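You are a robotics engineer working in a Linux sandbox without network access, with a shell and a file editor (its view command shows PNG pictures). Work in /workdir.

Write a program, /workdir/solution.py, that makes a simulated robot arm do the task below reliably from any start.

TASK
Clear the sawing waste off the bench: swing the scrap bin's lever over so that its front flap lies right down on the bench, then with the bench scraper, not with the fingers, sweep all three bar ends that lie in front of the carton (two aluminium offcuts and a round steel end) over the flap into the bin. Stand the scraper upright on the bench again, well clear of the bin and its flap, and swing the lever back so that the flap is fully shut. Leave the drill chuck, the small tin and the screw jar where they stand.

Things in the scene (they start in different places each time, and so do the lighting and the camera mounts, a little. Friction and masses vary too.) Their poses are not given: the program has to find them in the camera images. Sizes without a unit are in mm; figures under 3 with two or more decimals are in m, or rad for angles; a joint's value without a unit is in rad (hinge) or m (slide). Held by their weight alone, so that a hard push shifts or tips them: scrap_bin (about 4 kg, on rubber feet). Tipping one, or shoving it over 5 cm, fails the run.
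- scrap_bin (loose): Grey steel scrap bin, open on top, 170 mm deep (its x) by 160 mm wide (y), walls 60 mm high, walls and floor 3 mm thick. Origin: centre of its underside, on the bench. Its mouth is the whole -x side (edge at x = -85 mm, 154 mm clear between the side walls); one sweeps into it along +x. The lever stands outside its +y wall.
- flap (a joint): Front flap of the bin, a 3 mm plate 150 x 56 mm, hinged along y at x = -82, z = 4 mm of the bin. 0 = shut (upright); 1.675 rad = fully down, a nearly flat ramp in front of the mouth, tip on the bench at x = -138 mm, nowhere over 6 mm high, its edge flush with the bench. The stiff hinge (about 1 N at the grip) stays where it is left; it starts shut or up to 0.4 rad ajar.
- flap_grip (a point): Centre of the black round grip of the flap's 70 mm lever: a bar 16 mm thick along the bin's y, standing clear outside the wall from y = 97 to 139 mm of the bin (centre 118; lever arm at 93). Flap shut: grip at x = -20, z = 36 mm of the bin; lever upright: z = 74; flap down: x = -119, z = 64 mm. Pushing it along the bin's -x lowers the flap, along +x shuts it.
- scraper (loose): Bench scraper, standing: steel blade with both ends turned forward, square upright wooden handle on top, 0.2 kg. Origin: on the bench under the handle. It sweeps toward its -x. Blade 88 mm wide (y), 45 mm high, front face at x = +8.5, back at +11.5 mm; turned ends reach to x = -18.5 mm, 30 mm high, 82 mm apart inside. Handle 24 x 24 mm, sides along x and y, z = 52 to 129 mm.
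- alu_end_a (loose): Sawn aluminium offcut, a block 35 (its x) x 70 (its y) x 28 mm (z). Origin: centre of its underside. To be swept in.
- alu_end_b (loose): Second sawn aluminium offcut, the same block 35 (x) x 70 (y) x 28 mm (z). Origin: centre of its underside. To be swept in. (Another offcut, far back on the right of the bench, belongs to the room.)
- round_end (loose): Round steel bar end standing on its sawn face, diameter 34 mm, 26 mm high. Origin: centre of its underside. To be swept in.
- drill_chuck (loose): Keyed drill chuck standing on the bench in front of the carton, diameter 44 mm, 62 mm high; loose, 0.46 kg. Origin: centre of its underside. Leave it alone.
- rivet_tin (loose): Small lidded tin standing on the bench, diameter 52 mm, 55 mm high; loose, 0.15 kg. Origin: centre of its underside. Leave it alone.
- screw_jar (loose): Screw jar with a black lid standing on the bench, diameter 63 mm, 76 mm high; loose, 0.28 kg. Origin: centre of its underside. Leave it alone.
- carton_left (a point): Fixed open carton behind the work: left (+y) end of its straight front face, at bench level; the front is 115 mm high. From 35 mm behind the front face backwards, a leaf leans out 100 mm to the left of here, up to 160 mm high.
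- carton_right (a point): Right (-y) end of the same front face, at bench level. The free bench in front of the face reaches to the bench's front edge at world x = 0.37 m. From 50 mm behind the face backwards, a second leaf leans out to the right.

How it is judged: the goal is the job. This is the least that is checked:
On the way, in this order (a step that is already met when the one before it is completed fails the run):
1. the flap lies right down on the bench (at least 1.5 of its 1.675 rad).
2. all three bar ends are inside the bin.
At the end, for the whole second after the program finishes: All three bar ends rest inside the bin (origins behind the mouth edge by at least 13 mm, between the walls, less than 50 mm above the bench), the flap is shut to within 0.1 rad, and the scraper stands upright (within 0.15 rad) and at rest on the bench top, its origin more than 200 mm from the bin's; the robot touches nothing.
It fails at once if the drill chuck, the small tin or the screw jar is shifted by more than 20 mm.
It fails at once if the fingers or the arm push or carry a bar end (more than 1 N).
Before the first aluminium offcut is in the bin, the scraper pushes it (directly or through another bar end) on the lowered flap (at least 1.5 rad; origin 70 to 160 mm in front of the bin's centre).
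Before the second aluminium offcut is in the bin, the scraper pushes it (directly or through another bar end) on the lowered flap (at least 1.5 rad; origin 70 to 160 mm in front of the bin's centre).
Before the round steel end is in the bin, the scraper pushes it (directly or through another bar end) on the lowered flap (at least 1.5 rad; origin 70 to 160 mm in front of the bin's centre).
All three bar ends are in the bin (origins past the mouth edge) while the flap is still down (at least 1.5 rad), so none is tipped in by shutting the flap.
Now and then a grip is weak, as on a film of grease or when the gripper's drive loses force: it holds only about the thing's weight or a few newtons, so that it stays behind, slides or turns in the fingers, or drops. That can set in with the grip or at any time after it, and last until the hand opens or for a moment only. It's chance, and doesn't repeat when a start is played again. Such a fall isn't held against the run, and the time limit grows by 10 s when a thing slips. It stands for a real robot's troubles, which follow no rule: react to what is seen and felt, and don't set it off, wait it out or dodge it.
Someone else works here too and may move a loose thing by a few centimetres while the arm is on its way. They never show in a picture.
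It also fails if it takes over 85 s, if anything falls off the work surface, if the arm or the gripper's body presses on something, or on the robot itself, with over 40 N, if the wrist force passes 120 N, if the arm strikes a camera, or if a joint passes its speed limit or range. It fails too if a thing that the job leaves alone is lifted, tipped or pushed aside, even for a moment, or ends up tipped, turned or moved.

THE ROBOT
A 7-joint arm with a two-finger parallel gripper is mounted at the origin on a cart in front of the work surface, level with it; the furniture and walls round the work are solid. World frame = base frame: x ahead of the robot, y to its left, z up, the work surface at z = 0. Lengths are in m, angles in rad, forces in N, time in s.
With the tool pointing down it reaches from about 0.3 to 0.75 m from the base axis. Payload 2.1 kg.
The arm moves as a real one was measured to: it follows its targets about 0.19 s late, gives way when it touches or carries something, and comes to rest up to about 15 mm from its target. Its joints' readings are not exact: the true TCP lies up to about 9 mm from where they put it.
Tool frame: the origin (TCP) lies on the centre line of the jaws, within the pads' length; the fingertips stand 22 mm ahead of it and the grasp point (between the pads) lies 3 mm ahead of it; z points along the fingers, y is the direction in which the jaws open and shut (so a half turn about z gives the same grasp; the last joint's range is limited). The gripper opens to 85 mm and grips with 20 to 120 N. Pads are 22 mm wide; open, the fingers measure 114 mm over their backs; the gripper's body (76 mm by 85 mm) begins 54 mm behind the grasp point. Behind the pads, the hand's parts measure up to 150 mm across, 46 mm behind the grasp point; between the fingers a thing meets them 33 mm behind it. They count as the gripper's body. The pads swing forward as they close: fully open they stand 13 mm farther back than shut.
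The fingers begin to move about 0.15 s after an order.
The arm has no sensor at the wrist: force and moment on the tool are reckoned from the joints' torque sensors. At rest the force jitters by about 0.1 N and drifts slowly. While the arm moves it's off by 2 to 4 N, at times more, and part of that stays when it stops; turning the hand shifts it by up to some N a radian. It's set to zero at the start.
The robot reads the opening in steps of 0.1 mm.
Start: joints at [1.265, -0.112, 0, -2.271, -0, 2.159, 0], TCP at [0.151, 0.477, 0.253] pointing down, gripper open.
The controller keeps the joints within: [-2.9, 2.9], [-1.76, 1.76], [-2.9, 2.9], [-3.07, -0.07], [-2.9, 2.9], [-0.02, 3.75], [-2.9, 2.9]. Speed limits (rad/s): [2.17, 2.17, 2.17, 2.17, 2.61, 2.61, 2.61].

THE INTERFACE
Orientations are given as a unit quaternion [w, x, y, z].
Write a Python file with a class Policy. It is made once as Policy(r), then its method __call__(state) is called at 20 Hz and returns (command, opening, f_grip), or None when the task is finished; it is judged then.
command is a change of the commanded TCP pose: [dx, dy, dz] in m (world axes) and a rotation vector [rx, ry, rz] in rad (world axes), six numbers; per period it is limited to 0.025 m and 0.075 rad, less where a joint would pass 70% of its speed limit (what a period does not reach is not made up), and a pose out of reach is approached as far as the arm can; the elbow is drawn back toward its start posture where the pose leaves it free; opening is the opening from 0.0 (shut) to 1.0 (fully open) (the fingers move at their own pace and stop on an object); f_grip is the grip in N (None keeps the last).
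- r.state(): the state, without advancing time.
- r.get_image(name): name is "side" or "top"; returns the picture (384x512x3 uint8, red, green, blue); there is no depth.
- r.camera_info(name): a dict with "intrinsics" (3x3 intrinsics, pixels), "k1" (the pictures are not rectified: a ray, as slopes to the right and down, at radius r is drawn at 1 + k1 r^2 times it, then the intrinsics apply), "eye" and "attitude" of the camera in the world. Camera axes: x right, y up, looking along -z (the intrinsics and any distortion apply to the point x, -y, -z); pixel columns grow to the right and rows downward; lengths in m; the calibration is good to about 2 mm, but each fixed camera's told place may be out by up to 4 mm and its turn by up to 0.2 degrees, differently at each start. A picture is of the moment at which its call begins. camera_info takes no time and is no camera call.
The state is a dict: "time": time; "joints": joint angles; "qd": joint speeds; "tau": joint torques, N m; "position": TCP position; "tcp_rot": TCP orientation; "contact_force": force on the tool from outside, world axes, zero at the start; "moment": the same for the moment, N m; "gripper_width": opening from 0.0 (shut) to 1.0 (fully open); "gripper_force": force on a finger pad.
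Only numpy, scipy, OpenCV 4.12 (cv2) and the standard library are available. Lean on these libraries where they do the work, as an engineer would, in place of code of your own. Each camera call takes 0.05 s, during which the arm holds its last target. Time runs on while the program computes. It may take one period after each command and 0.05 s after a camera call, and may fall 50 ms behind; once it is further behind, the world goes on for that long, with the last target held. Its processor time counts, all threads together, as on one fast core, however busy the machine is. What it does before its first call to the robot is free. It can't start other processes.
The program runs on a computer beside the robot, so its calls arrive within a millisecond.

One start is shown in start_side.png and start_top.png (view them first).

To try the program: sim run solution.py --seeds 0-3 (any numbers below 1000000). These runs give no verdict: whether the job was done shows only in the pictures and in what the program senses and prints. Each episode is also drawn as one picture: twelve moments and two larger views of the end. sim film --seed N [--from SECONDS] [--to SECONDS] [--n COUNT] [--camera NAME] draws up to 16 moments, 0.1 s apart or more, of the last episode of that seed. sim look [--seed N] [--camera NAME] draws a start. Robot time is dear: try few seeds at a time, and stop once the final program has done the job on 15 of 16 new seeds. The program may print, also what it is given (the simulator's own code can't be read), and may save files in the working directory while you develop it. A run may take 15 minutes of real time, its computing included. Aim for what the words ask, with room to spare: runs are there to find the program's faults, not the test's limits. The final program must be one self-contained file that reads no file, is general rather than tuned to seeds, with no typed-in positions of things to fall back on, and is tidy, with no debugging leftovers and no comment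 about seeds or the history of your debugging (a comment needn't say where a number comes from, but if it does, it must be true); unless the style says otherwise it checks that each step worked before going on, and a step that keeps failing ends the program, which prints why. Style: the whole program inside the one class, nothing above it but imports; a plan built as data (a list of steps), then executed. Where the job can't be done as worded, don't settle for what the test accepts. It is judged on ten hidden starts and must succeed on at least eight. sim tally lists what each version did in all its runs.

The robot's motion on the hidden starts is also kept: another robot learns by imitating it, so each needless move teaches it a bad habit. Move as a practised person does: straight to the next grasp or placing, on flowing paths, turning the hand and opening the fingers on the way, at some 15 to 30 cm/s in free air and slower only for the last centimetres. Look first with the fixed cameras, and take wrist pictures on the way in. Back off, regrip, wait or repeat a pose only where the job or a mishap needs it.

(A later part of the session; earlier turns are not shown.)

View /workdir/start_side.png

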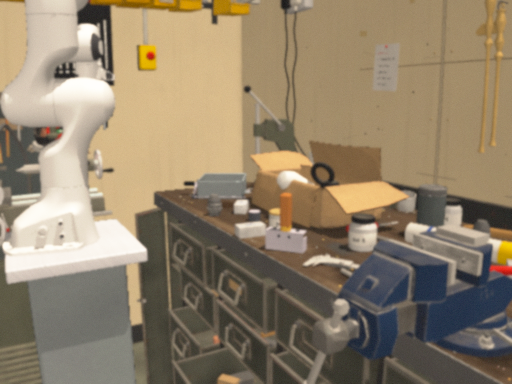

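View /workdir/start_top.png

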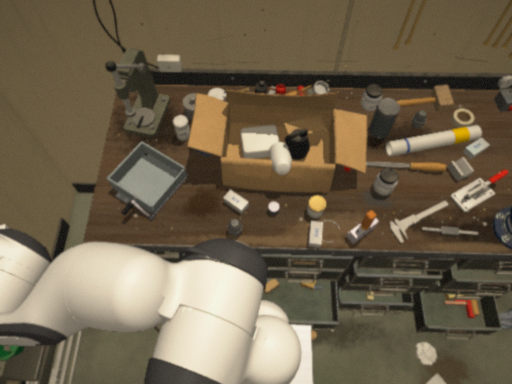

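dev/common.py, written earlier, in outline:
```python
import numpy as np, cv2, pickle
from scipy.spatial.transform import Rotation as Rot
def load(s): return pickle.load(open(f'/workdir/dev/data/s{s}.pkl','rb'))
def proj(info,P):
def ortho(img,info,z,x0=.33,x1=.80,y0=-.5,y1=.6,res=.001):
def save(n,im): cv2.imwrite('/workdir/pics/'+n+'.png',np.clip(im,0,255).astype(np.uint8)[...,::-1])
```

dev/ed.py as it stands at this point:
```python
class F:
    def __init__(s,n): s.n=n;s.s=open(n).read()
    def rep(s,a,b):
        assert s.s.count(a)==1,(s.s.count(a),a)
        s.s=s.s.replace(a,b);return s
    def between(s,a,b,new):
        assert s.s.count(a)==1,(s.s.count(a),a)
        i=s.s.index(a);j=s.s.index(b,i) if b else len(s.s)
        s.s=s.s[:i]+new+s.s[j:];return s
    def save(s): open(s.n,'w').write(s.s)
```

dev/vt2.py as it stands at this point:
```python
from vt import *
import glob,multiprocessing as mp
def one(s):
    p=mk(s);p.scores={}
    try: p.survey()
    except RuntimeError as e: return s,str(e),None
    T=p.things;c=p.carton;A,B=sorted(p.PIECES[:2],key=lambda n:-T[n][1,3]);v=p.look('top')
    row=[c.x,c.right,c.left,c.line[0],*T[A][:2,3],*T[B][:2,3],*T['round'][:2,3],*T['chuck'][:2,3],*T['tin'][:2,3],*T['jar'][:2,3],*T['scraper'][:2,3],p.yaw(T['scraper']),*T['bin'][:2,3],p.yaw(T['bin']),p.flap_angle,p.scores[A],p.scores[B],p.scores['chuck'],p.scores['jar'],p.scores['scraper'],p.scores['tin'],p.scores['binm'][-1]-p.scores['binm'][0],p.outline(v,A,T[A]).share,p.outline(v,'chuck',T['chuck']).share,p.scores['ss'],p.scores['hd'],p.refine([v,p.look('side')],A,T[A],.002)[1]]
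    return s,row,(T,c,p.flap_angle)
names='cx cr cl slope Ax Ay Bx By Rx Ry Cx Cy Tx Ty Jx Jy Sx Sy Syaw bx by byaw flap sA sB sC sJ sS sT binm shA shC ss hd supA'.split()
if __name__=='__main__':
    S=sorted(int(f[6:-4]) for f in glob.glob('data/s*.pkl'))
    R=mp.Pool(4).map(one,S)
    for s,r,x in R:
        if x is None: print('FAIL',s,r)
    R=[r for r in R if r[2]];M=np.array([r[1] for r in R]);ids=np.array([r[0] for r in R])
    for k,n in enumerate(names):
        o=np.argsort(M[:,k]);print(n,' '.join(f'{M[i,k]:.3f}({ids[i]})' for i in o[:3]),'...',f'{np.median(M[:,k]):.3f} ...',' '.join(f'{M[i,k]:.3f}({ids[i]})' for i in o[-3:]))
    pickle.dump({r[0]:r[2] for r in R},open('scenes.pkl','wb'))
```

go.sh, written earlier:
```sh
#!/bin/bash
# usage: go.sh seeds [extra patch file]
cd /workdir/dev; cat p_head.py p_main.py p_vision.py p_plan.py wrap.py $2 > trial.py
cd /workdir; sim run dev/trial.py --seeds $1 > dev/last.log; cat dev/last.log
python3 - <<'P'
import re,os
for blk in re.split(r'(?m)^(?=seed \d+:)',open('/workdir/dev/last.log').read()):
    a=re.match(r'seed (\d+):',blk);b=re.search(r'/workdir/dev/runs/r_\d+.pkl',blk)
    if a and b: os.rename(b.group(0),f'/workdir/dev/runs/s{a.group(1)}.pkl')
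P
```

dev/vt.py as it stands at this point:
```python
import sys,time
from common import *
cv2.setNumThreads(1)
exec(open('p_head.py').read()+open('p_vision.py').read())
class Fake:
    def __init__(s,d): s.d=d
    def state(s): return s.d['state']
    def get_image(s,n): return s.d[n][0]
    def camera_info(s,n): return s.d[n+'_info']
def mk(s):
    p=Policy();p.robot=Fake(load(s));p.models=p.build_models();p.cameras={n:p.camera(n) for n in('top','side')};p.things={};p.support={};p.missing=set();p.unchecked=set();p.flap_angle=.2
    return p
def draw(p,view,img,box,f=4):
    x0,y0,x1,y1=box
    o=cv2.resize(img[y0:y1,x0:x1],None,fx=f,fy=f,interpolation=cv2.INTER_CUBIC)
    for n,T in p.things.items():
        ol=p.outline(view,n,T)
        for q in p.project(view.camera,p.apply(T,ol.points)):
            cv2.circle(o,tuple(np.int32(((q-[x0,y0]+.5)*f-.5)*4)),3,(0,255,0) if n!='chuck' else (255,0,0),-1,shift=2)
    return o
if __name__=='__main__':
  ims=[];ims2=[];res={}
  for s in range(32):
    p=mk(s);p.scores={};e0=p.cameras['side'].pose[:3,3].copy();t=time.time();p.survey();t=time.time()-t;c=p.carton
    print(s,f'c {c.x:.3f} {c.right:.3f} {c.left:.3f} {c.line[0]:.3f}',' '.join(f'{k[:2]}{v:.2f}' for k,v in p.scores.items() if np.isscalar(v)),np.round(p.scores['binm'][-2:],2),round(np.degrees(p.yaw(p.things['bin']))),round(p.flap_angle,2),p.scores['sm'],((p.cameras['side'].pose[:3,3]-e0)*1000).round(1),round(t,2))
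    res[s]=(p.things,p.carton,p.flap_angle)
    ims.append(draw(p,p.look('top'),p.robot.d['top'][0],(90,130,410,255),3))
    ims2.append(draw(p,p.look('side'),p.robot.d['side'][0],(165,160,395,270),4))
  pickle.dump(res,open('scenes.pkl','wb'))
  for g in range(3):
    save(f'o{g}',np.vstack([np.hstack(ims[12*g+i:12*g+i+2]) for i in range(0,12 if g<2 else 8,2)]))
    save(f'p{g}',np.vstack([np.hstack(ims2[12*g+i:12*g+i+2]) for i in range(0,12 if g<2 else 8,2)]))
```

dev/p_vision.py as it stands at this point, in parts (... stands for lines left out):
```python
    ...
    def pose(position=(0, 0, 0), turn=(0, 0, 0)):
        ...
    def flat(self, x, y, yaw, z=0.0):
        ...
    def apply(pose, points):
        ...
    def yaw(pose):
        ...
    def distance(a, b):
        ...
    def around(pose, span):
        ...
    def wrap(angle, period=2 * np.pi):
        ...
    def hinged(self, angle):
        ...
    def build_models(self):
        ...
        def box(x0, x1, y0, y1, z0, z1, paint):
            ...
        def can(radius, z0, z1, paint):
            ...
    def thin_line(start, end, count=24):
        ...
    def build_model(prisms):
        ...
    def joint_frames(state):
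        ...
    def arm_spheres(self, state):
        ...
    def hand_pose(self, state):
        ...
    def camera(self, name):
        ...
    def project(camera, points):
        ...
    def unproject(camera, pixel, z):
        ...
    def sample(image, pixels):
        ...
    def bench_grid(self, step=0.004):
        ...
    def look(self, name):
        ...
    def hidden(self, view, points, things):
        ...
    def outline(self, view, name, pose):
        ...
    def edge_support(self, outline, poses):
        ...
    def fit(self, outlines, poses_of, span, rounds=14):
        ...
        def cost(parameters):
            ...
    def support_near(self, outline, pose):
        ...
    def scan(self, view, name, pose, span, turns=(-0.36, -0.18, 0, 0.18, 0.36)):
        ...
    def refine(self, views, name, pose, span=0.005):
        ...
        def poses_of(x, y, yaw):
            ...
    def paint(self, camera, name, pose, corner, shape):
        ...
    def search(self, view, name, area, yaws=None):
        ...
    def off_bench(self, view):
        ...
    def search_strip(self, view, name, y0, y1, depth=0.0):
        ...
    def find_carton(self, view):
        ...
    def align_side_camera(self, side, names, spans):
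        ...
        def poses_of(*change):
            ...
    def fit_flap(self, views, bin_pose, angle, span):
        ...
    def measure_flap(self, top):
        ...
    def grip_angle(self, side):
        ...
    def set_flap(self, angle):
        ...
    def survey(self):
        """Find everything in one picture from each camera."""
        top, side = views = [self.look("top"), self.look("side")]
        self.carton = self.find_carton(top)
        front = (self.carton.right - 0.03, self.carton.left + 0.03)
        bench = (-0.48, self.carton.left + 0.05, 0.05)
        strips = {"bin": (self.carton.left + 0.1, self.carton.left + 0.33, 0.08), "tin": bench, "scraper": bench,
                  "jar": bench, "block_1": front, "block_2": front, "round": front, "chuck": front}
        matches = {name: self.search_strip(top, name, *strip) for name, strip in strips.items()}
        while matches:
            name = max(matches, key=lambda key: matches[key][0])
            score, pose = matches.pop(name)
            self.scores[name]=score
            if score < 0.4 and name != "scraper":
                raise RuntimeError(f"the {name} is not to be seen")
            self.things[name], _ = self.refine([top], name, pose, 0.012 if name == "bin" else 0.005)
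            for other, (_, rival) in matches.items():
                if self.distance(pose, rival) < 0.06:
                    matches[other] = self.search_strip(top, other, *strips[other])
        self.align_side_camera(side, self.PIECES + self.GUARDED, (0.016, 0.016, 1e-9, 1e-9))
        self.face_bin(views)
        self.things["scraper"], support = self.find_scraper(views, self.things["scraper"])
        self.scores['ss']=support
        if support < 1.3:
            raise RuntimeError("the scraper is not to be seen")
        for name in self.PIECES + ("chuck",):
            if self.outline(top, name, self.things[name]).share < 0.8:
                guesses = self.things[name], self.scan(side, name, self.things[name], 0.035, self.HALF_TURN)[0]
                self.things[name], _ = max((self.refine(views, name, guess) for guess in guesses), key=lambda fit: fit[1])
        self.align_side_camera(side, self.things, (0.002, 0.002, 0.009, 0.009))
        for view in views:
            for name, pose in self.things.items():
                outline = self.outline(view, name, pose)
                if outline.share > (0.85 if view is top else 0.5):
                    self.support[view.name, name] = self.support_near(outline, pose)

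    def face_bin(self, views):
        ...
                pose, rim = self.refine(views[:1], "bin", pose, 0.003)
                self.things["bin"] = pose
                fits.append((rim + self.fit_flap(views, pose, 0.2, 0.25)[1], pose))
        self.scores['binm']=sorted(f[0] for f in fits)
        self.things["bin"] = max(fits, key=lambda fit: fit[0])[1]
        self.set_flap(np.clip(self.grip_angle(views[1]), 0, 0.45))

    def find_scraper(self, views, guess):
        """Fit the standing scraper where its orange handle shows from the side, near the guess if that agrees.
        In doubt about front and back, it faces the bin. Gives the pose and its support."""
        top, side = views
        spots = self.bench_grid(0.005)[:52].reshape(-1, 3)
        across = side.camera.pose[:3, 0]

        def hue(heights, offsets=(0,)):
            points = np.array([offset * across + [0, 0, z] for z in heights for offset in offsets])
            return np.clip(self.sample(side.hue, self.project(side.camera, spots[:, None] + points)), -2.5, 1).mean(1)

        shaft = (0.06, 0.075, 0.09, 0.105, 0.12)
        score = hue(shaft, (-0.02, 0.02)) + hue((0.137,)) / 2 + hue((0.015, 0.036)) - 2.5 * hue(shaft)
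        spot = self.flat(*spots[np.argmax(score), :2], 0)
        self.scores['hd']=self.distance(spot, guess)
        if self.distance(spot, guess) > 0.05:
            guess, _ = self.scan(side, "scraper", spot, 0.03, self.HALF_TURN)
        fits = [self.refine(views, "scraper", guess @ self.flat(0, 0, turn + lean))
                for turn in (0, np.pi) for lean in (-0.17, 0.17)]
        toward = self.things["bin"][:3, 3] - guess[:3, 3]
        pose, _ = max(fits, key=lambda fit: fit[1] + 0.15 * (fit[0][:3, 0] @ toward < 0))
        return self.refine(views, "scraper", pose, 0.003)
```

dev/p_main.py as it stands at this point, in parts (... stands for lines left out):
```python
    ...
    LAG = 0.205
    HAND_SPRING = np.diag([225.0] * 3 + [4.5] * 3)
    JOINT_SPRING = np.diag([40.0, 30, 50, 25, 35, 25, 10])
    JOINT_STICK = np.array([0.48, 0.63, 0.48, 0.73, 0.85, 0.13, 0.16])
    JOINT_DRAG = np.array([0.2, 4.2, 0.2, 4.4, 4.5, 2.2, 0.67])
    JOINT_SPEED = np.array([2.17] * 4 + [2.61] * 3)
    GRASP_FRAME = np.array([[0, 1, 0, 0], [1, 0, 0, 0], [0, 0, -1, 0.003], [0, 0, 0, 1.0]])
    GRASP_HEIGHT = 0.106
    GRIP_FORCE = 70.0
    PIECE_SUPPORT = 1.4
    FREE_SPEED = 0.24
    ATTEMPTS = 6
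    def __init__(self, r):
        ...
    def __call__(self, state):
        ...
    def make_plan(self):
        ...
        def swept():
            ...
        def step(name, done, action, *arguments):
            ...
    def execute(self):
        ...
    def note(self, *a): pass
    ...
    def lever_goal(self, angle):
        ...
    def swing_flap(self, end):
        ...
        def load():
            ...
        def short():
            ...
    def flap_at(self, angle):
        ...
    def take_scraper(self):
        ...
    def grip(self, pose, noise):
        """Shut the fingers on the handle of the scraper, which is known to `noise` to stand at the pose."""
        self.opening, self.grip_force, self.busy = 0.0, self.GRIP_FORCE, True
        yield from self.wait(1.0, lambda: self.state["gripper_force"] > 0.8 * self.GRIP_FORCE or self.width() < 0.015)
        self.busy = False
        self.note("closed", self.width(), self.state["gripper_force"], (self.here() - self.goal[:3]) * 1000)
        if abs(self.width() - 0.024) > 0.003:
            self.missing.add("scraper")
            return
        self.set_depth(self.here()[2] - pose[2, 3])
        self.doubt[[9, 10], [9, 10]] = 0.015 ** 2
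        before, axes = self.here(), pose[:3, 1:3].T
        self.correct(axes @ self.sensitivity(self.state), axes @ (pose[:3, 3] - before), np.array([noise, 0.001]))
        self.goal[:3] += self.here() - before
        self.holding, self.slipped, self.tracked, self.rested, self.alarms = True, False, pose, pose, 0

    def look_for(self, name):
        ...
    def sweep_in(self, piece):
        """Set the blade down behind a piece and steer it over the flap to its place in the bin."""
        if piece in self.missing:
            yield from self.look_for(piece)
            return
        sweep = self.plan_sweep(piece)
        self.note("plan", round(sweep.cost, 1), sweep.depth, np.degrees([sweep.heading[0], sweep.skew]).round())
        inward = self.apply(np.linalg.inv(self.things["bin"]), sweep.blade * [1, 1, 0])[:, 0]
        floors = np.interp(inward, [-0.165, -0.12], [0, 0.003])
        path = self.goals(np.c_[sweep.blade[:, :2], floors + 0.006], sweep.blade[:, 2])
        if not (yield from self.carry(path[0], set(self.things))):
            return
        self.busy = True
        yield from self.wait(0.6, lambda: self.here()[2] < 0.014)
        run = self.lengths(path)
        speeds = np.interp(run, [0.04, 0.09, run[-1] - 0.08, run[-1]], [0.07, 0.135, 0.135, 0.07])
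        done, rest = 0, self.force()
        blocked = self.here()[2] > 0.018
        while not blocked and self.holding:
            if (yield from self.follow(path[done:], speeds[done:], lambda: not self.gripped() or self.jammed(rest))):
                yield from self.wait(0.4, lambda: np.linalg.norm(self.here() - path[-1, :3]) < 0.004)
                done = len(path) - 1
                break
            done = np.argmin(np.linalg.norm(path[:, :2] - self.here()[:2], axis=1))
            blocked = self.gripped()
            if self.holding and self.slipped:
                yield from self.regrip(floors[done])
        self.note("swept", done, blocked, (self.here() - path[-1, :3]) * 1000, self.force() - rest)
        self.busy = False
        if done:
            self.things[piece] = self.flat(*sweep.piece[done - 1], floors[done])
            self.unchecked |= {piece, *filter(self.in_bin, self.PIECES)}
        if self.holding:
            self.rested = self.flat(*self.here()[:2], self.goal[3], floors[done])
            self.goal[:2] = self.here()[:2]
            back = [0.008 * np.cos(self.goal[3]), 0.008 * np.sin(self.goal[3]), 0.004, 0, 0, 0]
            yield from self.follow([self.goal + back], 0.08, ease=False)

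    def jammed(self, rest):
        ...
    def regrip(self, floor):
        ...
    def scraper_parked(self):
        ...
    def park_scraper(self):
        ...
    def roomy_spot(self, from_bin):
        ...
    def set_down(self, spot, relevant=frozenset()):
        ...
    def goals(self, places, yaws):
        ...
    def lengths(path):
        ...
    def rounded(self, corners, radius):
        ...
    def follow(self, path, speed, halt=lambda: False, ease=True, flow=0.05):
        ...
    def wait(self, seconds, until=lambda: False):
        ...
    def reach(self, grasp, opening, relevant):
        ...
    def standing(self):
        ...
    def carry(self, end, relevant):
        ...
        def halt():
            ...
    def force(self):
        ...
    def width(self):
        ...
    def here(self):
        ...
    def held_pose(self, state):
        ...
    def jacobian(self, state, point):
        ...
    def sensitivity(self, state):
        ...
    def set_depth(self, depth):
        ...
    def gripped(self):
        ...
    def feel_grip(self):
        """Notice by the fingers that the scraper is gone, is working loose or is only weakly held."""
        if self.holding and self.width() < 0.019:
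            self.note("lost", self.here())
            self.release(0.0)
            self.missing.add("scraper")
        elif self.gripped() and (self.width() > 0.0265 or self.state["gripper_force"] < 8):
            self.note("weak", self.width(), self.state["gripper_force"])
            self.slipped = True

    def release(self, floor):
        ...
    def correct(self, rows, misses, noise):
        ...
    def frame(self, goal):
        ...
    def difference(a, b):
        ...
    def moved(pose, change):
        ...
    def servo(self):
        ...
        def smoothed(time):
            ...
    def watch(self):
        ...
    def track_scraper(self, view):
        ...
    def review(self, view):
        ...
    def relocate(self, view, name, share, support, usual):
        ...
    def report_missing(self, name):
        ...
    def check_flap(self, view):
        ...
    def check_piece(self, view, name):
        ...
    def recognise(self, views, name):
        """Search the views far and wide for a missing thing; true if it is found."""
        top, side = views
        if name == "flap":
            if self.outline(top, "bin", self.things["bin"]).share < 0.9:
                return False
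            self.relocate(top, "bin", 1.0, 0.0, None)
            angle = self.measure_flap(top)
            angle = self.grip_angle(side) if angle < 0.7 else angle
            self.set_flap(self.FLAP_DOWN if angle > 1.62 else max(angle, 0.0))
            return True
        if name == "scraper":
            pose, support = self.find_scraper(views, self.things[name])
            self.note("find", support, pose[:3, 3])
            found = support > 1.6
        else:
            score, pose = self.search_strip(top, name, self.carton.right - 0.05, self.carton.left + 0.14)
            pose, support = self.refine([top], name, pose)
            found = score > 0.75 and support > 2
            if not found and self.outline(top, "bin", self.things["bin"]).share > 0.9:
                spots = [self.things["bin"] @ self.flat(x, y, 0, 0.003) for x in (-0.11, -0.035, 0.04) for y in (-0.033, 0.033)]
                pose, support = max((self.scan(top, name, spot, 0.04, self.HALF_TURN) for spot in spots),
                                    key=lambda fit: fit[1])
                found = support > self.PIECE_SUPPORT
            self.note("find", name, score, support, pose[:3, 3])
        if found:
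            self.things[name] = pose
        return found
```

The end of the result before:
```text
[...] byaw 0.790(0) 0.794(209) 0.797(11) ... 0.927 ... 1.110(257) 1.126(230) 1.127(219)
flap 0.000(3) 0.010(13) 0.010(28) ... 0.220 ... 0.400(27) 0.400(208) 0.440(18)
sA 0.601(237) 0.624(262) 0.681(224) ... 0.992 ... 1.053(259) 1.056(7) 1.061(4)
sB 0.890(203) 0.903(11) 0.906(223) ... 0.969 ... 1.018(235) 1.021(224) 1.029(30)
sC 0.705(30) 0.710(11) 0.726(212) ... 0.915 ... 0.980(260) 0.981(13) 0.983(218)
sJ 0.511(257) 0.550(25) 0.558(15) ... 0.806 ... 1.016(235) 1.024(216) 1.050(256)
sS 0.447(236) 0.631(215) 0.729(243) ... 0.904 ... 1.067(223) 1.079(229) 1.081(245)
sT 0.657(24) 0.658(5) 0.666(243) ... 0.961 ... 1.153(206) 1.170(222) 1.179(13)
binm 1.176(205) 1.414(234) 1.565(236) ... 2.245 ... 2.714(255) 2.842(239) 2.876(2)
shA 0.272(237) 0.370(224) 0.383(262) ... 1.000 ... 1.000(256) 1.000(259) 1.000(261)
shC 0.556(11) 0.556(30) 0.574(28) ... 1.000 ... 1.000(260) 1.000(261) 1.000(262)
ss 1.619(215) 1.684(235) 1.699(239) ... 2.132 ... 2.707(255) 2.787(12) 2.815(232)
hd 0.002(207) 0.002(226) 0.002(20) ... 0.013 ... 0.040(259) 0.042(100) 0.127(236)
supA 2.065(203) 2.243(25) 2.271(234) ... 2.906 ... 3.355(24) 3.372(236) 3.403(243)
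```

```bash
cd /workdir/dev && grep -v -E "sweep in|the flap|scraper clear|pkl|drawn" last.log | tail -60; python3 -c "
from common import *
d=load(5)
for n in ('top','side'): print(d[n+'_info'])"
```

View /workdir/start_side.png

```text
    27.12 swept 60 False [-1.508 -2.854  0.021] [-3.106  1.015 -0.93 ]
    27.27 plan 0.2 0.018 [91.  1.]
    29.62 piece block_2 2.741 [53.756 17.227] [0.512 0.651] 0.031
    29.67 piece round 2.49 [ 14.026 -13.689] [-6.497  1.229] -0.0
    36.62 swept 60 False [-2.256 -2.941 -0.472] [-2.393 -1.439 -0.54 ]
    38.82 piece block_2 2.698 [53.69  17.395] [-0.179  0.021] 0.004
    38.87 piece block_1 2.526 [-27.849  18.571] [-3.845 -1.744] 0.0
    38.92 piece round 2.302 [ 14.221 -13.946] [0.319 0.051] 0.0
    39.77 park [-3.062 -1.182  9.711] [ 0.448 -0.019  0.003]
    41.82 parked 1.136 2.7 [4.183 0.576] 0.128
    45.02 lever 7.633 [ 1.485 -1.287 -8.066]
    45.97 flap side 0.01
seed 104: ran (49.27 s, 0.67 s of it while the program computed)
  peaks (forces smoothed over 0.04 s; joint_speed as a share of its limit): {'wrist_N': 11.35, 'joint_speed': 0.41}
  printed:
    2.92 reloc top chuck 1.63 None 1.636 True [ 0.119 -0.226] -0.0
    5.67 lever 7.128 [8.029 0.527 2.787]
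    6.22 take the scraper
    8.12 flap top 1.705
    10.92 closed 0.023 68.433 [ 1.25   0.065 -1.495]
    10.92 plan 2.4 0.018 [90. 14.]
    18.92 swept 60 False [-0.556 -2.733 -0.468] [-1.053  1.011 -1.589]
    19.07 plan 1.2 0.017 [ 73. -16.]
    21.57 piece block_2 2.066 [54.042 -9.979] [-6.107  2.236] -0.049
    27.62 swept 60 False [-0.316 -1.084 -0.255] [-0.998 -1.084 -1.1  ]
    27.77 plan 3.3 0.035 [75.  0.]
    30.32 piece block_2 2.078 [ 54.289 -12.745] [ 2.211 -1.679] -0.026
    30.37 piece round 1.984 [13.591 18.156] [-0.258 -3.023] 0.0
    37.47 swept 60 False [ 1.169 -3.239 -0.414] [-2.417  1.33  -0.544]
    39.52 piece block_2 2.045 [ 54.295 -12.849] [ 0.081 -0.066] 0.003
    40.12 piece block_1 1.57 [-31.435 -13.121] [-3.768  0.138] -0.12
    40.17 piece round 1.909 [13.43  17.169] [ 0.621 -0.783] 0.0
    40.72 park [-1.903  1.62   7.096] [ 0.467 -0.028  0.003]
    43.72 parked 1.031 2.374 [-0.735  0.031] 0.009
    46.22 lever 8.907 [ 4.289 -0.794 -8.806]
    47.77 flap side 0.01
seed 105: ran (49.21 s, 0.51 s of it while the program computed)
  peaks (forces smoothed over 0.04 s; joint_speed as a share of its limit): {'wrist_N': 10.22, 'joint_speed': 0.39}; upsets: ['alu_end_a was moved 29 mm at 7.3 s']
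  printed:
    5.81 lever 7.099 [-4.586 -1.21  -3.902]
    6.36 take the scraper
    8.26 flap top 1.72
    10.06 reloc top block_1 0.402 3.426 3.38 True [22.421 18.927] -0.004
    10.96 closed 0.023 68.554 [ 1.003 -0.342 -1.448]
    10.96 plan 12.2 0.018 [59. -6.]
    20.86 swept 60 False [-0.635 -3.291 -0.099] [ 0.792 -1.943  0.022]
    21.01 plan 0.1 0.017 [81. -8.]
    23.66 piece block_1 3.069 [ 54.73  -16.994] [-0.206 -2.02 ] -0.078
    29.11 swept 60 False [-0.195 -1.352 -0.479] [-2.448 -0.956 -1.18 ]
    29.26 plan 2.5 0.018 [83. 15.]
    31.81 piece block_1 2.899 [ 55.471 -16.812] [0.277 0.711] -0.042
    31.86 piece round 2.597 [14.397 13.692] [ 4.235 -4.942] -0.0
    38.26 swept 60 False [-1.632 -3.075 -0.332] [-1.706 -3.187 -0.982]
    40.31 piece block_1 2.911 [ 55.581 -16.715] [-0.016  0.145] 0.008
    40.91 piece block_2 2.735 [-27.039 -12.277] [-4.506  0.067] -0.051
    40.96 piece round 2.331 [15.101 13.755] [0.353 0.612] -0.0
    41.51 park [-2.123  0.229  6.182] [ 0.477 -0.008  0.004]
    46.81 lever 7.585 [ 1.145 -1.132 -6.376]
    47.76 flap side -0.01
6 run
{'intrinsics': array([[447.31676727,   0.        , 251.44268303],
       [  0.        , 447.31676727, 195.79883406],
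       [  0.        ,   0.        ,   1.        ]]), 'k1': 0.02638878712256728, 'eye': array([-0.1205305 , -0.01412171,  1.24957333]), 'attitude': array([ 0.68747069,  0.16931114, -0.16365261, -0.6869757 ])}
{'intrinsics': array([[450.05642035,   0.        , 249.80468257],
       [  0.        , 450.05642035, 194.60385549],
       [  0.        ,   0.        ,   1.        ]]), 'k1': -0.1020486415184734, 'eye': array([-0.11010493, -1.15014413,  0.30736671]), 'attitude': array([ 0.74870686,  0.62002666, -0.14125158, -0.18722439])}
```

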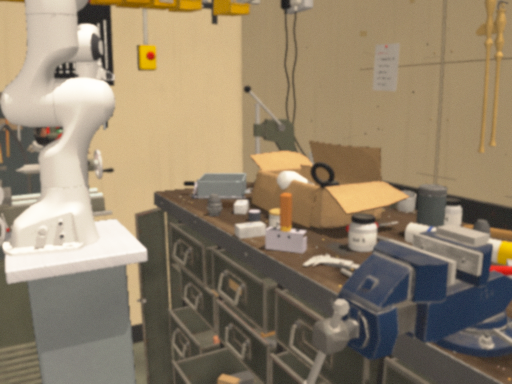

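```bash
cd /workdir/dev && python3 - <<'E'
from ed import F
F('p_vision.py').between("    def find_scraper(self",None,'''    def handle_spot(self, side):
        """Where on the bench the side view shows an orange handle standing on a steel blade."""
        spots = self.bench_grid(0.005)[:52].reshape(-1, 3)
        across = side.camera.pose[:3, 0]

        def hue(heights, offsets=(0,)):
            points = np.array([offset * across + [0, 0, z] for z in heights for offset in offsets])
            return np.clip(self.sample(side.hue, self.project(side.camera, spots[:, None] + points)), -2.5, 1).mean(1)

        shaft = (0.06, 0.075, 0.09, 0.105, 0.12)
        score = hue(shaft, (-0.02, 0.02)) + hue((0.137,)) / 2 + hue((0.015, 0.036)) - 2.5 * hue(shaft)
        return self.flat(*spots[np.argmax(score), :2], 0)

    def fit_scraper(self, views, guess):
        """Fit the standing scraper near a guess: (pose, support). In doubt about front and back, it faces the bin."""
        fits = [self.refine(views, "scraper", guess @ self.flat(0, 0, turn + lean))
                for turn in (0, np.pi) for lean in (-0.17, 0.17)]
        toward = self.things["bin"][:3, 3] - guess[:3, 3]
        pose, _ = max(fits, key=lambda fit: fit[1] + 0.15 * (fit[0][:3, 0] @ toward < 0))
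        return self.refine(views, "scraper", pose, 0.003)
''').rep('''        self.things["scraper"], support = self.find_scraper(views, self.things["scraper"])
''','''        guess, spot = self.things["scraper"], self.handle_spot(side)
        self.scores['hd']=self.distance(spot, guess)
        guesses = [guess] + [self.scan(side, "scraper", spot, 0.03, self.HALF_TURN)[0]] * int(self.distance(spot, guess) > 0.03)
        self.things["scraper"], support = max((self.fit_scraper(views, guess) for guess in guesses), key=lambda fit: fit[1])
''').save()
F('p_main.py').rep('''            pose, support = self.find_scraper(views, self.things[name])
''','''            guesses = [self.scan(view, name, spot, 0.035, self.HALF_TURN)[0]
                       for view, spot in ((side, self.handle_spot(side)), (top, self.things[name]))]
            pose, support = max((self.fit_scraper(views, guess) for guess in guesses), key=lambda fit: fit[1])
''').save()
E
cp scenes.pkl scenes_old.pkl; OMP_NUM_THREADS=1 python3 vt2.py | grep -E "FAIL|^S|^ss"
cat > fault.py <<'E'

class Policy(Policy):
    """dev only: FAULTS = list of (trigger(s), seconds or None); fingers are loosened and the readings faked"""
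    def __init__(s,r):
        super().__init__(r); s.loose=False; s.faults=list(FAULTS); real=r.state; s.nsweep=0
        def state():
            st=dict(real())
            if s.loose or s.state['time']<getattr(s,'tail',0): st['gripper_width']=0.0232/.085; st['gripper_force']=68.
            return st
        s.spy.state=state
    def plan_sweep(s,p): s.nsweep+=1; return super().plan_sweep(p)
    def __call__(s,st):
        out=super().__call__(st)
        if out is None: return out
        t=s.state['time']
        if s.loose and (s.opening>0 or s.dur is not None and t>s.t0+s.dur or s.dur is None and s.hand_pose(s.state)[2,3]>.155):
            s.loose=False; s.tail=t+(.25 if s.opening==0 else 0); s.note('FAULT off')
        if not s.loose and s.faults and s.holding and s.faults[0][0](s):
            s.dur=s.faults.pop(0)[1]; s.t0=t; s.loose=True; s.note('FAULT on',s.here())
        return (out[0],.0252/.085,out[2]) if s.loose else out
E
cat > f1.py <<'E'
FAULTS=[(lambda s:True,None),
        (lambda s:s.nsweep>=2 and s.busy and s.here()[1]>.1 and s.here()[2]<.012,None),
        (lambda s:len(s.delivered)>=1 and s.busy and s.here()[1]>0.02 and s.here()[1]<.1 and s.here()[2]<.012,None)]
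E
cat f1.py fault.py > f.py; ./go.sh 7 f.py | grep -v -E "pkl|drawn"
```

```text
Sx 0.419(229) 0.419(257) 0.421(232) ... 0.552 ... 0.581(239) 0.581(31) 0.583(202)
Sy -0.411(5) -0.410(246) -0.410(100) ... -0.383 ... -0.302(0) -0.300(223) -0.300(14)
Syaw -2.613(205) -2.604(201) -2.585(239) ... -1.676 ... -0.547(1) -0.546(28) -0.539(255)
ss 1.619(215) 1.684(235) 1.699(239) ... 2.132 ... 2.707(255) 2.787(12) 2.815(232)
seed 7: ran (47.29 s, 1.49 s of it while the program computed)
  peaks (forces smoothed over 0.04 s; joint_speed as a share of its limit): {'wrist_N': 9.09, 'joint_speed': 0.53}
  printed:
    0.67 lower the flap
    5.77 lever 7.031 [ 0.166 -0.562 -1.124]
    6.32 take the scraper
    7.92 flap top 1.72
    10.97 closed 0.023 68.737 [ 0.313 -0.509 -2.047]
    10.97 sweep in block_1
    10.97 plan 3.2 0.018 [108. -18.]
    10.97 FAULT on [ 0.568 -0.4    0.   ]
    11.57 FAULT off
    11.87 lost [ 0.561 -0.396  0.086]
    11.87 take the scraper
    12.27 find 1.873 [ 0.575 -0.385  0.   ]
    13.99 closed 0.023 69.167 [ 1.539 -0.955 -1.183]
    13.99 sweep in block_1
    13.99 plan 3.2 0.018 [108. -18.]
    19.09 FAULT on [0.414 0.103 0.006]
    22.09 swept 60 False [-3.01  -1.408 -0.164] [-3.309 -1.995 -0.407]
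    22.24 sweep in round
    22.24 plan 0.2 0.017 [112.  23.]
    22.79 FAULT off
    23.14 lost [0.573 0.37  0.082]
    23.14 take the scraper
    23.49 find 1.545 [0.616 0.448 0.   ]
    25.38 piece block_1 1.426 [50.261 34.994] [-18.541   7.478] -0.013
    27.23 find 1.709 [0.605 0.428 0.   ]
    32.17 closed 0.01 0.0 [ 0.478 -2.42  -1.542]
    32.17 take the scraper
    33.27 find 2.295 [0.609 0.435 0.   ]
    37.71 closed 0.01 0.0 [ 2.75   2.552 -0.724]
    37.71 take the scraper
    38.81 find 2.374 [0.612 0.442 0.   ]
    43.18 closed 0.01 0.0 [ 2.775  0.743 -0.383]
    43.18 take the scraper
    44.28 find 2.379 [0.616 0.449 0.   ]
    45.84 closed 0.01 0.0 [ 0.277  0.723 -0.938]
    Giving up: could not take the scraper
1 run
```

```bash
cd /workdir && sim film --seed 7 --from 18.8 --to 24 --n 12 --camera side; cd dev; python3 - <<'E'
import pickle
d=pickle.load(open('runs/s7.pkl','rb'))
for n in d['notes']:
    t=float(n.split()[0])
    if 'track' in n and (t<12 or 18.5<t<23.5): print(n)
E
```

```text
picture: /workdir/pics/part_1_7.png
11.27 track [-7.7 -7.6] 1.5 0.94 [-2.6 -0.7 -0.6] [-1.2 -0. ] 0.01 -0.04 0.021
18.64 track [3.  0.8] 2.15 0.9 [-8.9  5.6  2.1] [-3.1 -4.7] 0.0 -0.04 0.065
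18.99 track [-1.7 -0.8] 2.13 0.87 [-8.1  5.4  2.4] [-2.5 -5. ] 0.0 0.0 0.0
19.34 track [ 0.3 -4.9] 2.17 0.88 [-8.7  5.8  2.1] [-3.  -4.7] 0.0 0.0 0.0
19.69 track [ 0.1 -4.6] 2.48 0.87 [-8.6  5.8  0.8] [-2.5 -3.4] 0.0 0.0 0.0
20.04 track [ 3.5 -4.2] 2.22 0.84 [-8.6  5.7 -0.4] [-2.  -2.3] 0.0 0.0 0.0
20.39 track [ 4.4 -3.6] 1.77 0.86 [-7.8  4.4 -1.6] [-0.6 -1.7] 0.0 0.0 0.0
20.74 track [ 4.6 -3.1] 1.34 0.85 [-7.6  4.2 -2. ] [-0.3 -1.6] 0.0 0.0 0.0
21.09 track [ 3.9 -3.5] 1.15 0.84 [-7.3  3.8 -2.4] [-0.  -1.6] 0.0 0.0 0.0
21.44 track [ 6.6 -3.4] 1.04 0.84 [-7.3  3.8 -2.6] [-0.  -1.6] 0.0 0.0 0.0
21.79 track [ 4.3 -3.6] 0.97 0.85 [-7.3  3.9 -2.7] [-0.  -1.6] 0.0 0.0 0.0
22.39 track [ 1.1 -6.8] 1.03 0.85 [-7.2  3.9 -2.8] [-0.  -1.6] 0.0 0.0 0.0
22.99 track [-6.9  7.9] 0.35 0.86 [-6.9  4.1 -2.9] [-0.  -1.6] 0.024 -0.2 0.881
```

View /workdir/pics/part_1_7.png

```bash
cd /workdir && sim film --seed 7 --from 19 --to 27 --n 9 --camera top
```

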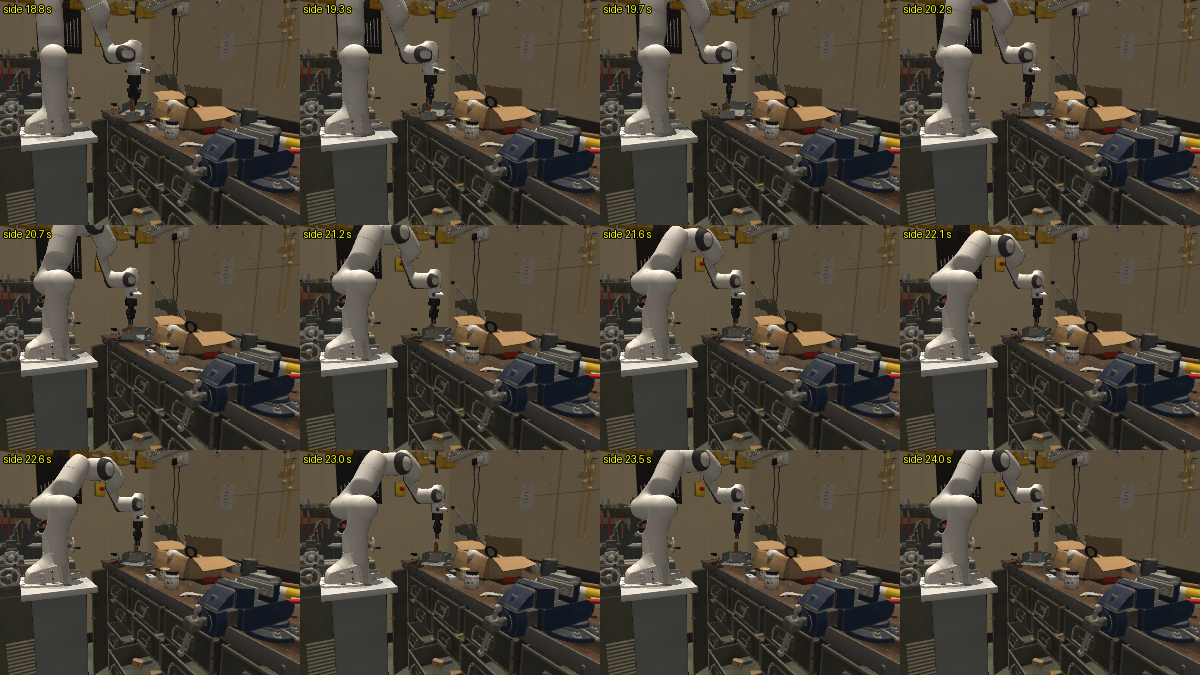

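```text
picture: /workdir/pics/part_2_7.png
```

```bash
cd /workdir/dev && cat ov.py; python3 ov.py 7 s20.7 s21.8 s23.5 t23.5 s27.3 t27.3
```

View /workdir/pics/z1.png

```text
from replay import *
p,d=mk(sys.argv[1]);ims=[]
for a in sys.argv[2:]:
    cam='top' if a[0]=='t' else 'side';q=near(d,cam,float(a[1:]));v=view(p,q)
    if not p.things: p.things=dict(d['pics'][2][3])
    if q[4]: p.errors,p.depth=q[5],q[6];p.things['scraper']=p.held_pose(q[1])
    x0,x1,y0,y1=(15,365,10,150) if cam=='top' else (85,335,40,140);f=900/(x1-x0)
    o=cv2.resize(q[2][y0:y1,x0:x1],(900,360),interpolation=cv2.INTER_CUBIC)
    for n,T in p.things.items():
        for x in p.project(v.camera,p.apply(T,p.outline(v,n,T).points))[::2]: cv2.circle(o,tuple(np.int32((x-[70+x0,110+y0]+.5)*f*4)),3,(0,255,0),-1,shift=2)
    cv2.putText(o,'%.1f'%q[1]['time'],(5,20),0,.7,(255,255,0),2);ims.append(o)
if len(ims)%2: ims.append(ims[0]*0)
save('z1',np.vstack([np.hstack(ims[i:i+2]) for i in range(0,len(ims),2)]))
```

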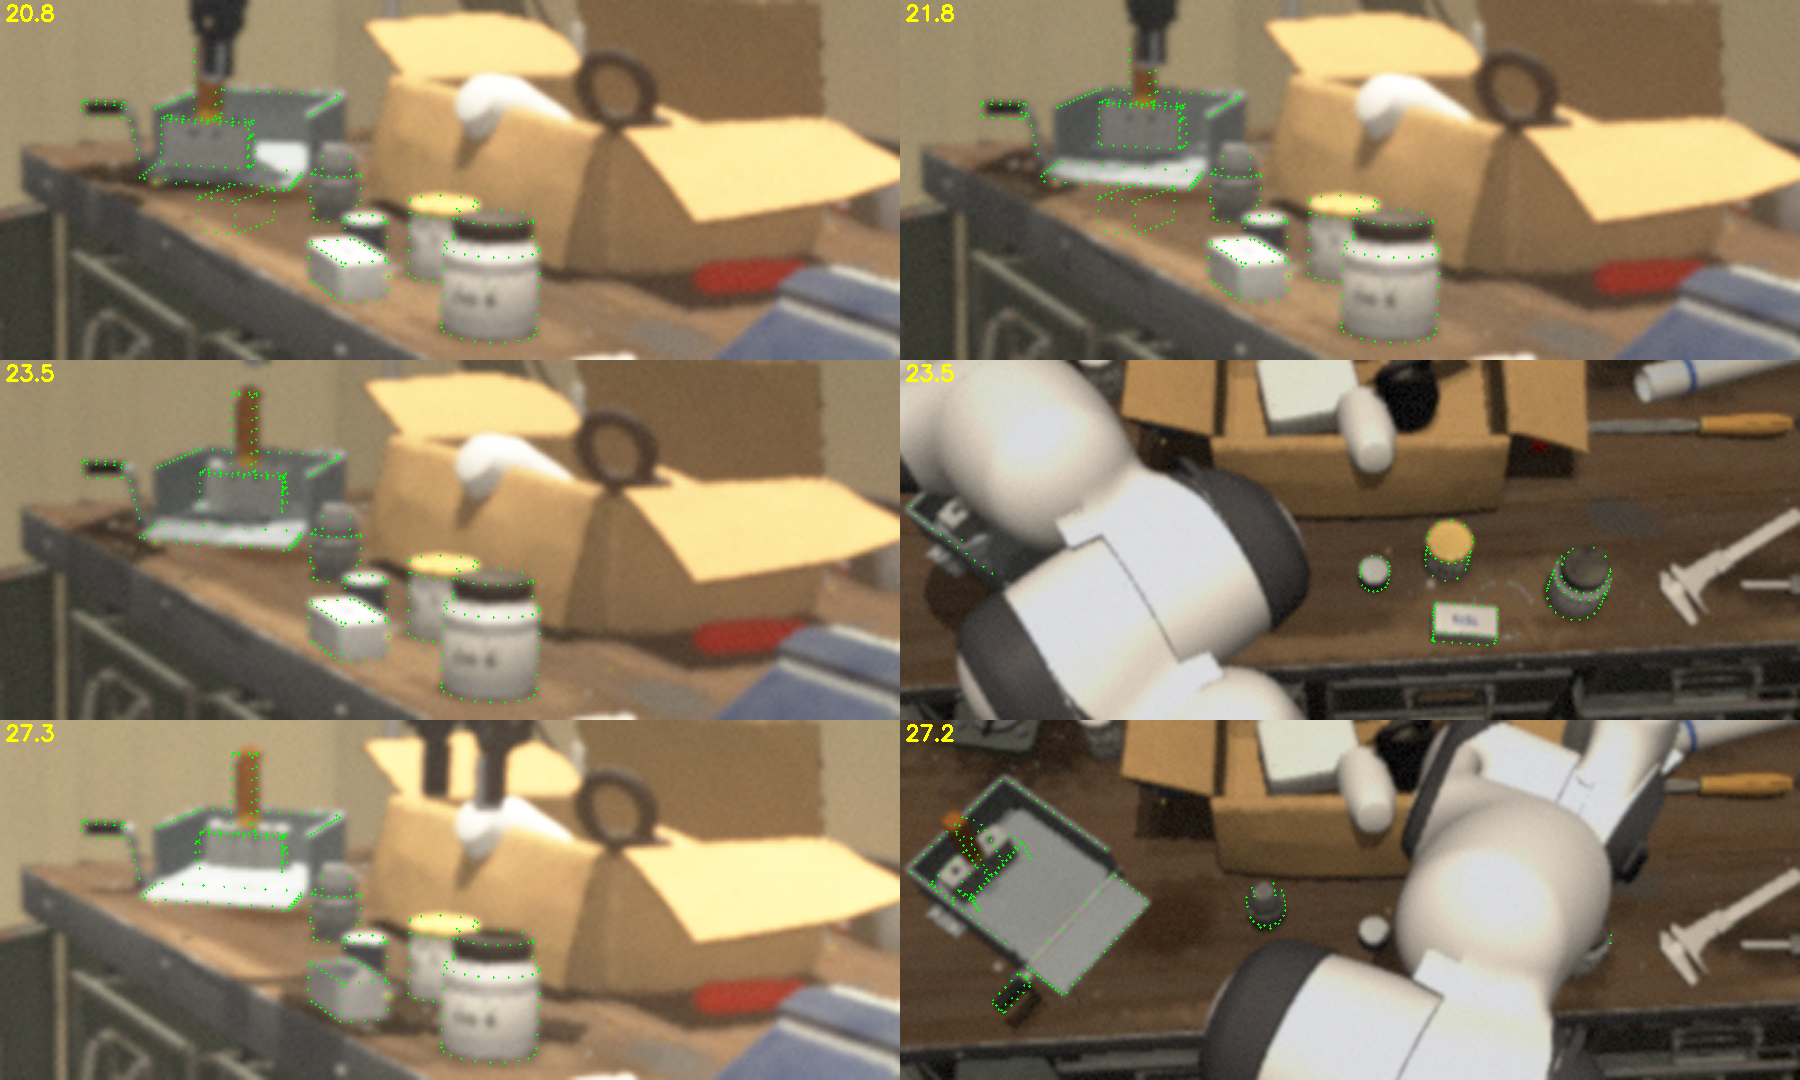

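```bash
cd /workdir/dev && python3 - <<'E'
from ed import F
F('p_vision.py').between("    def handle_spot(self",None,'''    def floor(self, places):
        """Height of what is underfoot: the bench, or the lowered flap and the bin's floor."""
        x, y, _ = self.apply(np.linalg.inv(self.things["bin"]), places).T
        return np.interp(x, [-0.165, -0.12], [0, 0.003]) * (np.abs(y) < 0.12)

    def handle_match(self, view, spots):
        """How well the view shows an orange handle standing on a steel blade at each of the spots."""
        def hue(heights, offsets=(0,)):
            points = [offset * view.camera.pose[:3, 0] + [0, 0, z] for z in heights for offset in offsets]
            return np.clip(self.sample(view.hue, self.project(view.camera, spots[:, None] + points)), -2.5, 1).mean(1)

        shaft, above = (0.06, 0.075, 0.09, 0.105, 0.12), 0.137 if view.name == "side" else 0.17
        return hue(shaft, (-0.02, 0.02)) + hue([above]) / 2 + hue((0.015, 0.036)) - 2.5 * hue(shaft)

    def find_scraper(self, views, guess):
        """Fit the standing scraper where its handle shows; what the views leave open is taken from the guess.
        Gives the pose and its support."""
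        top, side = views
        spots = self.bench_grid(0.005)[:60].reshape(-1, 3)
        spots[:, 2] = self.floor(spots)
        matches = self.handle_match(side, spots)
        spots, matches = (values[np.argsort(-matches)[:400]] for values in (spots, matches))
        covered = self.hidden(top, spots + [0, 0, 0.09], {})
        best = np.argmax(matches + np.where(covered, 2, self.handle_match(top, spots))
                         - 25 * np.minimum(np.linalg.norm(spots - guess[:3, 3], axis=1), 0.1))
        spot = self.flat(*spots[best, :2], self.yaw(guess), spots[best, 2])
        turned, _ = self.scan(side if covered[best] else top, "scraper", spot, 0.009, self.HALF_TURN)
        fits = [self.refine(views, "scraper", start @ self.flat(0, 0, turn), 0.006)
                for start in (spot, turned) for turn in (0, np.pi)]
        pose, _ = max(fits, key=lambda fit: fit[1] + 0.08 * fit[0][:3, 0] @ guess[:3, 0])
        self.scores['hd']=matches[best]
        pose, support = self.refine(views, "scraper", pose, 0.003)
        return pose, support * (matches[best] > 2)
''').between('''        guess, spot = self.things["scraper"], self.handle''',"        self.scores['ss']",'''        guess = self.things["scraper"]
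        backward = guess[:3, 0] @ (self.things["bin"] - guess)[:3, 3] > 0
        self.things["scraper"], support = self.find_scraper(views, guess @ self.flat(0, 0, np.pi * backward))
''').save()
F('p_main.py').between('''            guesses = [self.scan(view, name, spot, 0.035''','''        else:
            score, pose = self.search_strip''','''            pose, support = self.find_scraper(views, self.things[name])
            self.note("find", support, pose[:3, 3], self.yaw(pose), self.outline(top, name, pose).share)
            just_let_go = self.rested is not None and self.distance(pose, self.things[name]) < 0.03
            found = support > 1.1 and (just_let_go or self.outline(top, name, pose).share > 0.6)
''').rep('''            self.missing.add("scraper")
            return
        self.set_depth''','''            self.missing.add("scraper")
            self.rested = None
            return
        self.set_depth''').rep('''        inward = self.apply(np.linalg.inv(self.things["bin"]), sweep.blade * [1, 1, 0])[:, 0]
        floors = np.interp(inward, [-0.165, -0.12], [0, 0.003])
''','''        floors = self.floor(sweep.blade * [1, 1, 0])
''').save()
E
OMP_NUM_THREADS=1 python3 vt2.py | grep -E "FAIL|^S|^ss|^hd"; python3 - <<'E'
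import pickle,numpy as np,sys
sys.path.insert(0,'.')
a=pickle.load(open('scenes_old.pkl','rb'));b=pickle.load(open('scenes.pkl','rb'))
r=[]
for s in b:
    d=np.linalg.inv(a[s][0]['scraper'])@b[s][0]['scraper'];r.append((s,*(d[:2,3]*1e3),np.degrees(np.arctan2(d[1,0],d[0,0]))))
r=np.array(r);print(r[np.argsort(-np.abs(r[:,1:]).max(1))[:8]].round(1),r[:,1:].std(0))
E
cat replay.py
```

```text
Sx 0.419(257) 0.419(229) 0.421(232) ... 0.552 ... 0.581(239) 0.581(31) 0.583(202)
Sy -0.411(5) -0.410(246) -0.410(100) ... -0.383 ... -0.302(0) -0.300(223) -0.300(14)
Syaw -2.580(239) -2.579(5) -2.548(14) ... -1.676 ... -0.552(1) -0.543(28) -0.538(255)
ss 1.657(215) 1.684(235) 1.700(239) ... 2.128 ... 2.707(255) 2.792(12) 2.817(232)
hd 3.728(255) 4.057(210) 4.095(7) ... 5.461 ... 6.631(257) 6.691(204) 6.786(14)
[[ 2.70e+01  3.00e-01  4.00e-01  2.75e+01]
 [ 2.05e+02  5.00e-01 -1.60e+00  2.50e+01]
 [ 2.01e+02 -7.00e-01 -2.40e+00  2.25e+01]
 [ 2.19e+02  1.30e+00  4.00e-01 -1.13e+01]
 [ 2.00e+00 -1.70e+00 -1.20e+00  9.00e+00]
 [ 2.43e+02 -2.00e+00 -1.00e+00  6.80e+00]
 [ 2.15e+02 -4.00e-01  2.00e-01  1.60e+00]
 [ 2.57e+02 -1.00e-01 -2.00e-01 -1.00e+00]] [0.34200549 0.35974548 4.66026804]
import sys,time
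from common import *
cv2.setNumThreads(1)
exec(''.join(open(f).read() for f in('p_head.py','p_main.py','p_vision.py','p_plan.py')))
class Fake:
    def __init__(s,d): s.d=d;s.cur=d['pics'][0]
    def state(s): return s.cur[1]
    def get_image(s,n):
        im=np.full((384,512,3),100,np.uint8);im[110:290,70:450]=s.cur[2];return im
    def camera_info(s,n): return s.d['info'][n]
def mk(s):
    d=pickle.load(open(f'runs/s{s}.pkl','rb'));p=Policy(Fake(d));p.cameras['side'].pose=d['side'];p.carton=d['carton']
    for pic in d['pics'][:2]: view(p,pic)
    return p,d
def view(p,pic):
    p.robot.cur=pic;p.things=dict(pic[3]);return p.look(pic[0])
def near(d,cam,t): return min([q for q in d['pics'] if q[0]==cam],key=lambda q:abs(q[1]['time']-t))
def moved(p,d):
    out=''
    for n in p.GUARDED:
        r={}
        for cam in('top','side'):
            pics=[q for q in d['pics'] if q[0]==cam];got=[]
            for seq in(pics,pics[::-1]):
                for q in seq:
                    v=view(p,q);p.things=dict(d['pics'][2][3] if q[1]['time']<.2 else q[3])
                    if p.outline(v,n,p.things[n]).share>(.9 if cam=='top' else .6): got.append((p.refine([v],n,p.things[n],.004)[0],q[1]['time']));break
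            if len(got)==2:
                dl=(got[1][0]-got[0][0])[:3,3]*1e3
                r[cam]='%.1f'%(np.hypot(*dl[:2]) if cam=='top' else abs(dl@d['side'][:3,0]))+'(%.0f-%.0f)'%(got[0][1],got[1][1])
        out+=f' {n} '+' '.join(r.values())
    return out
if __name__=='__main__':
    for s in sys.argv[1:]:
        p,d=mk(s);print(s,moved(p,d))
```

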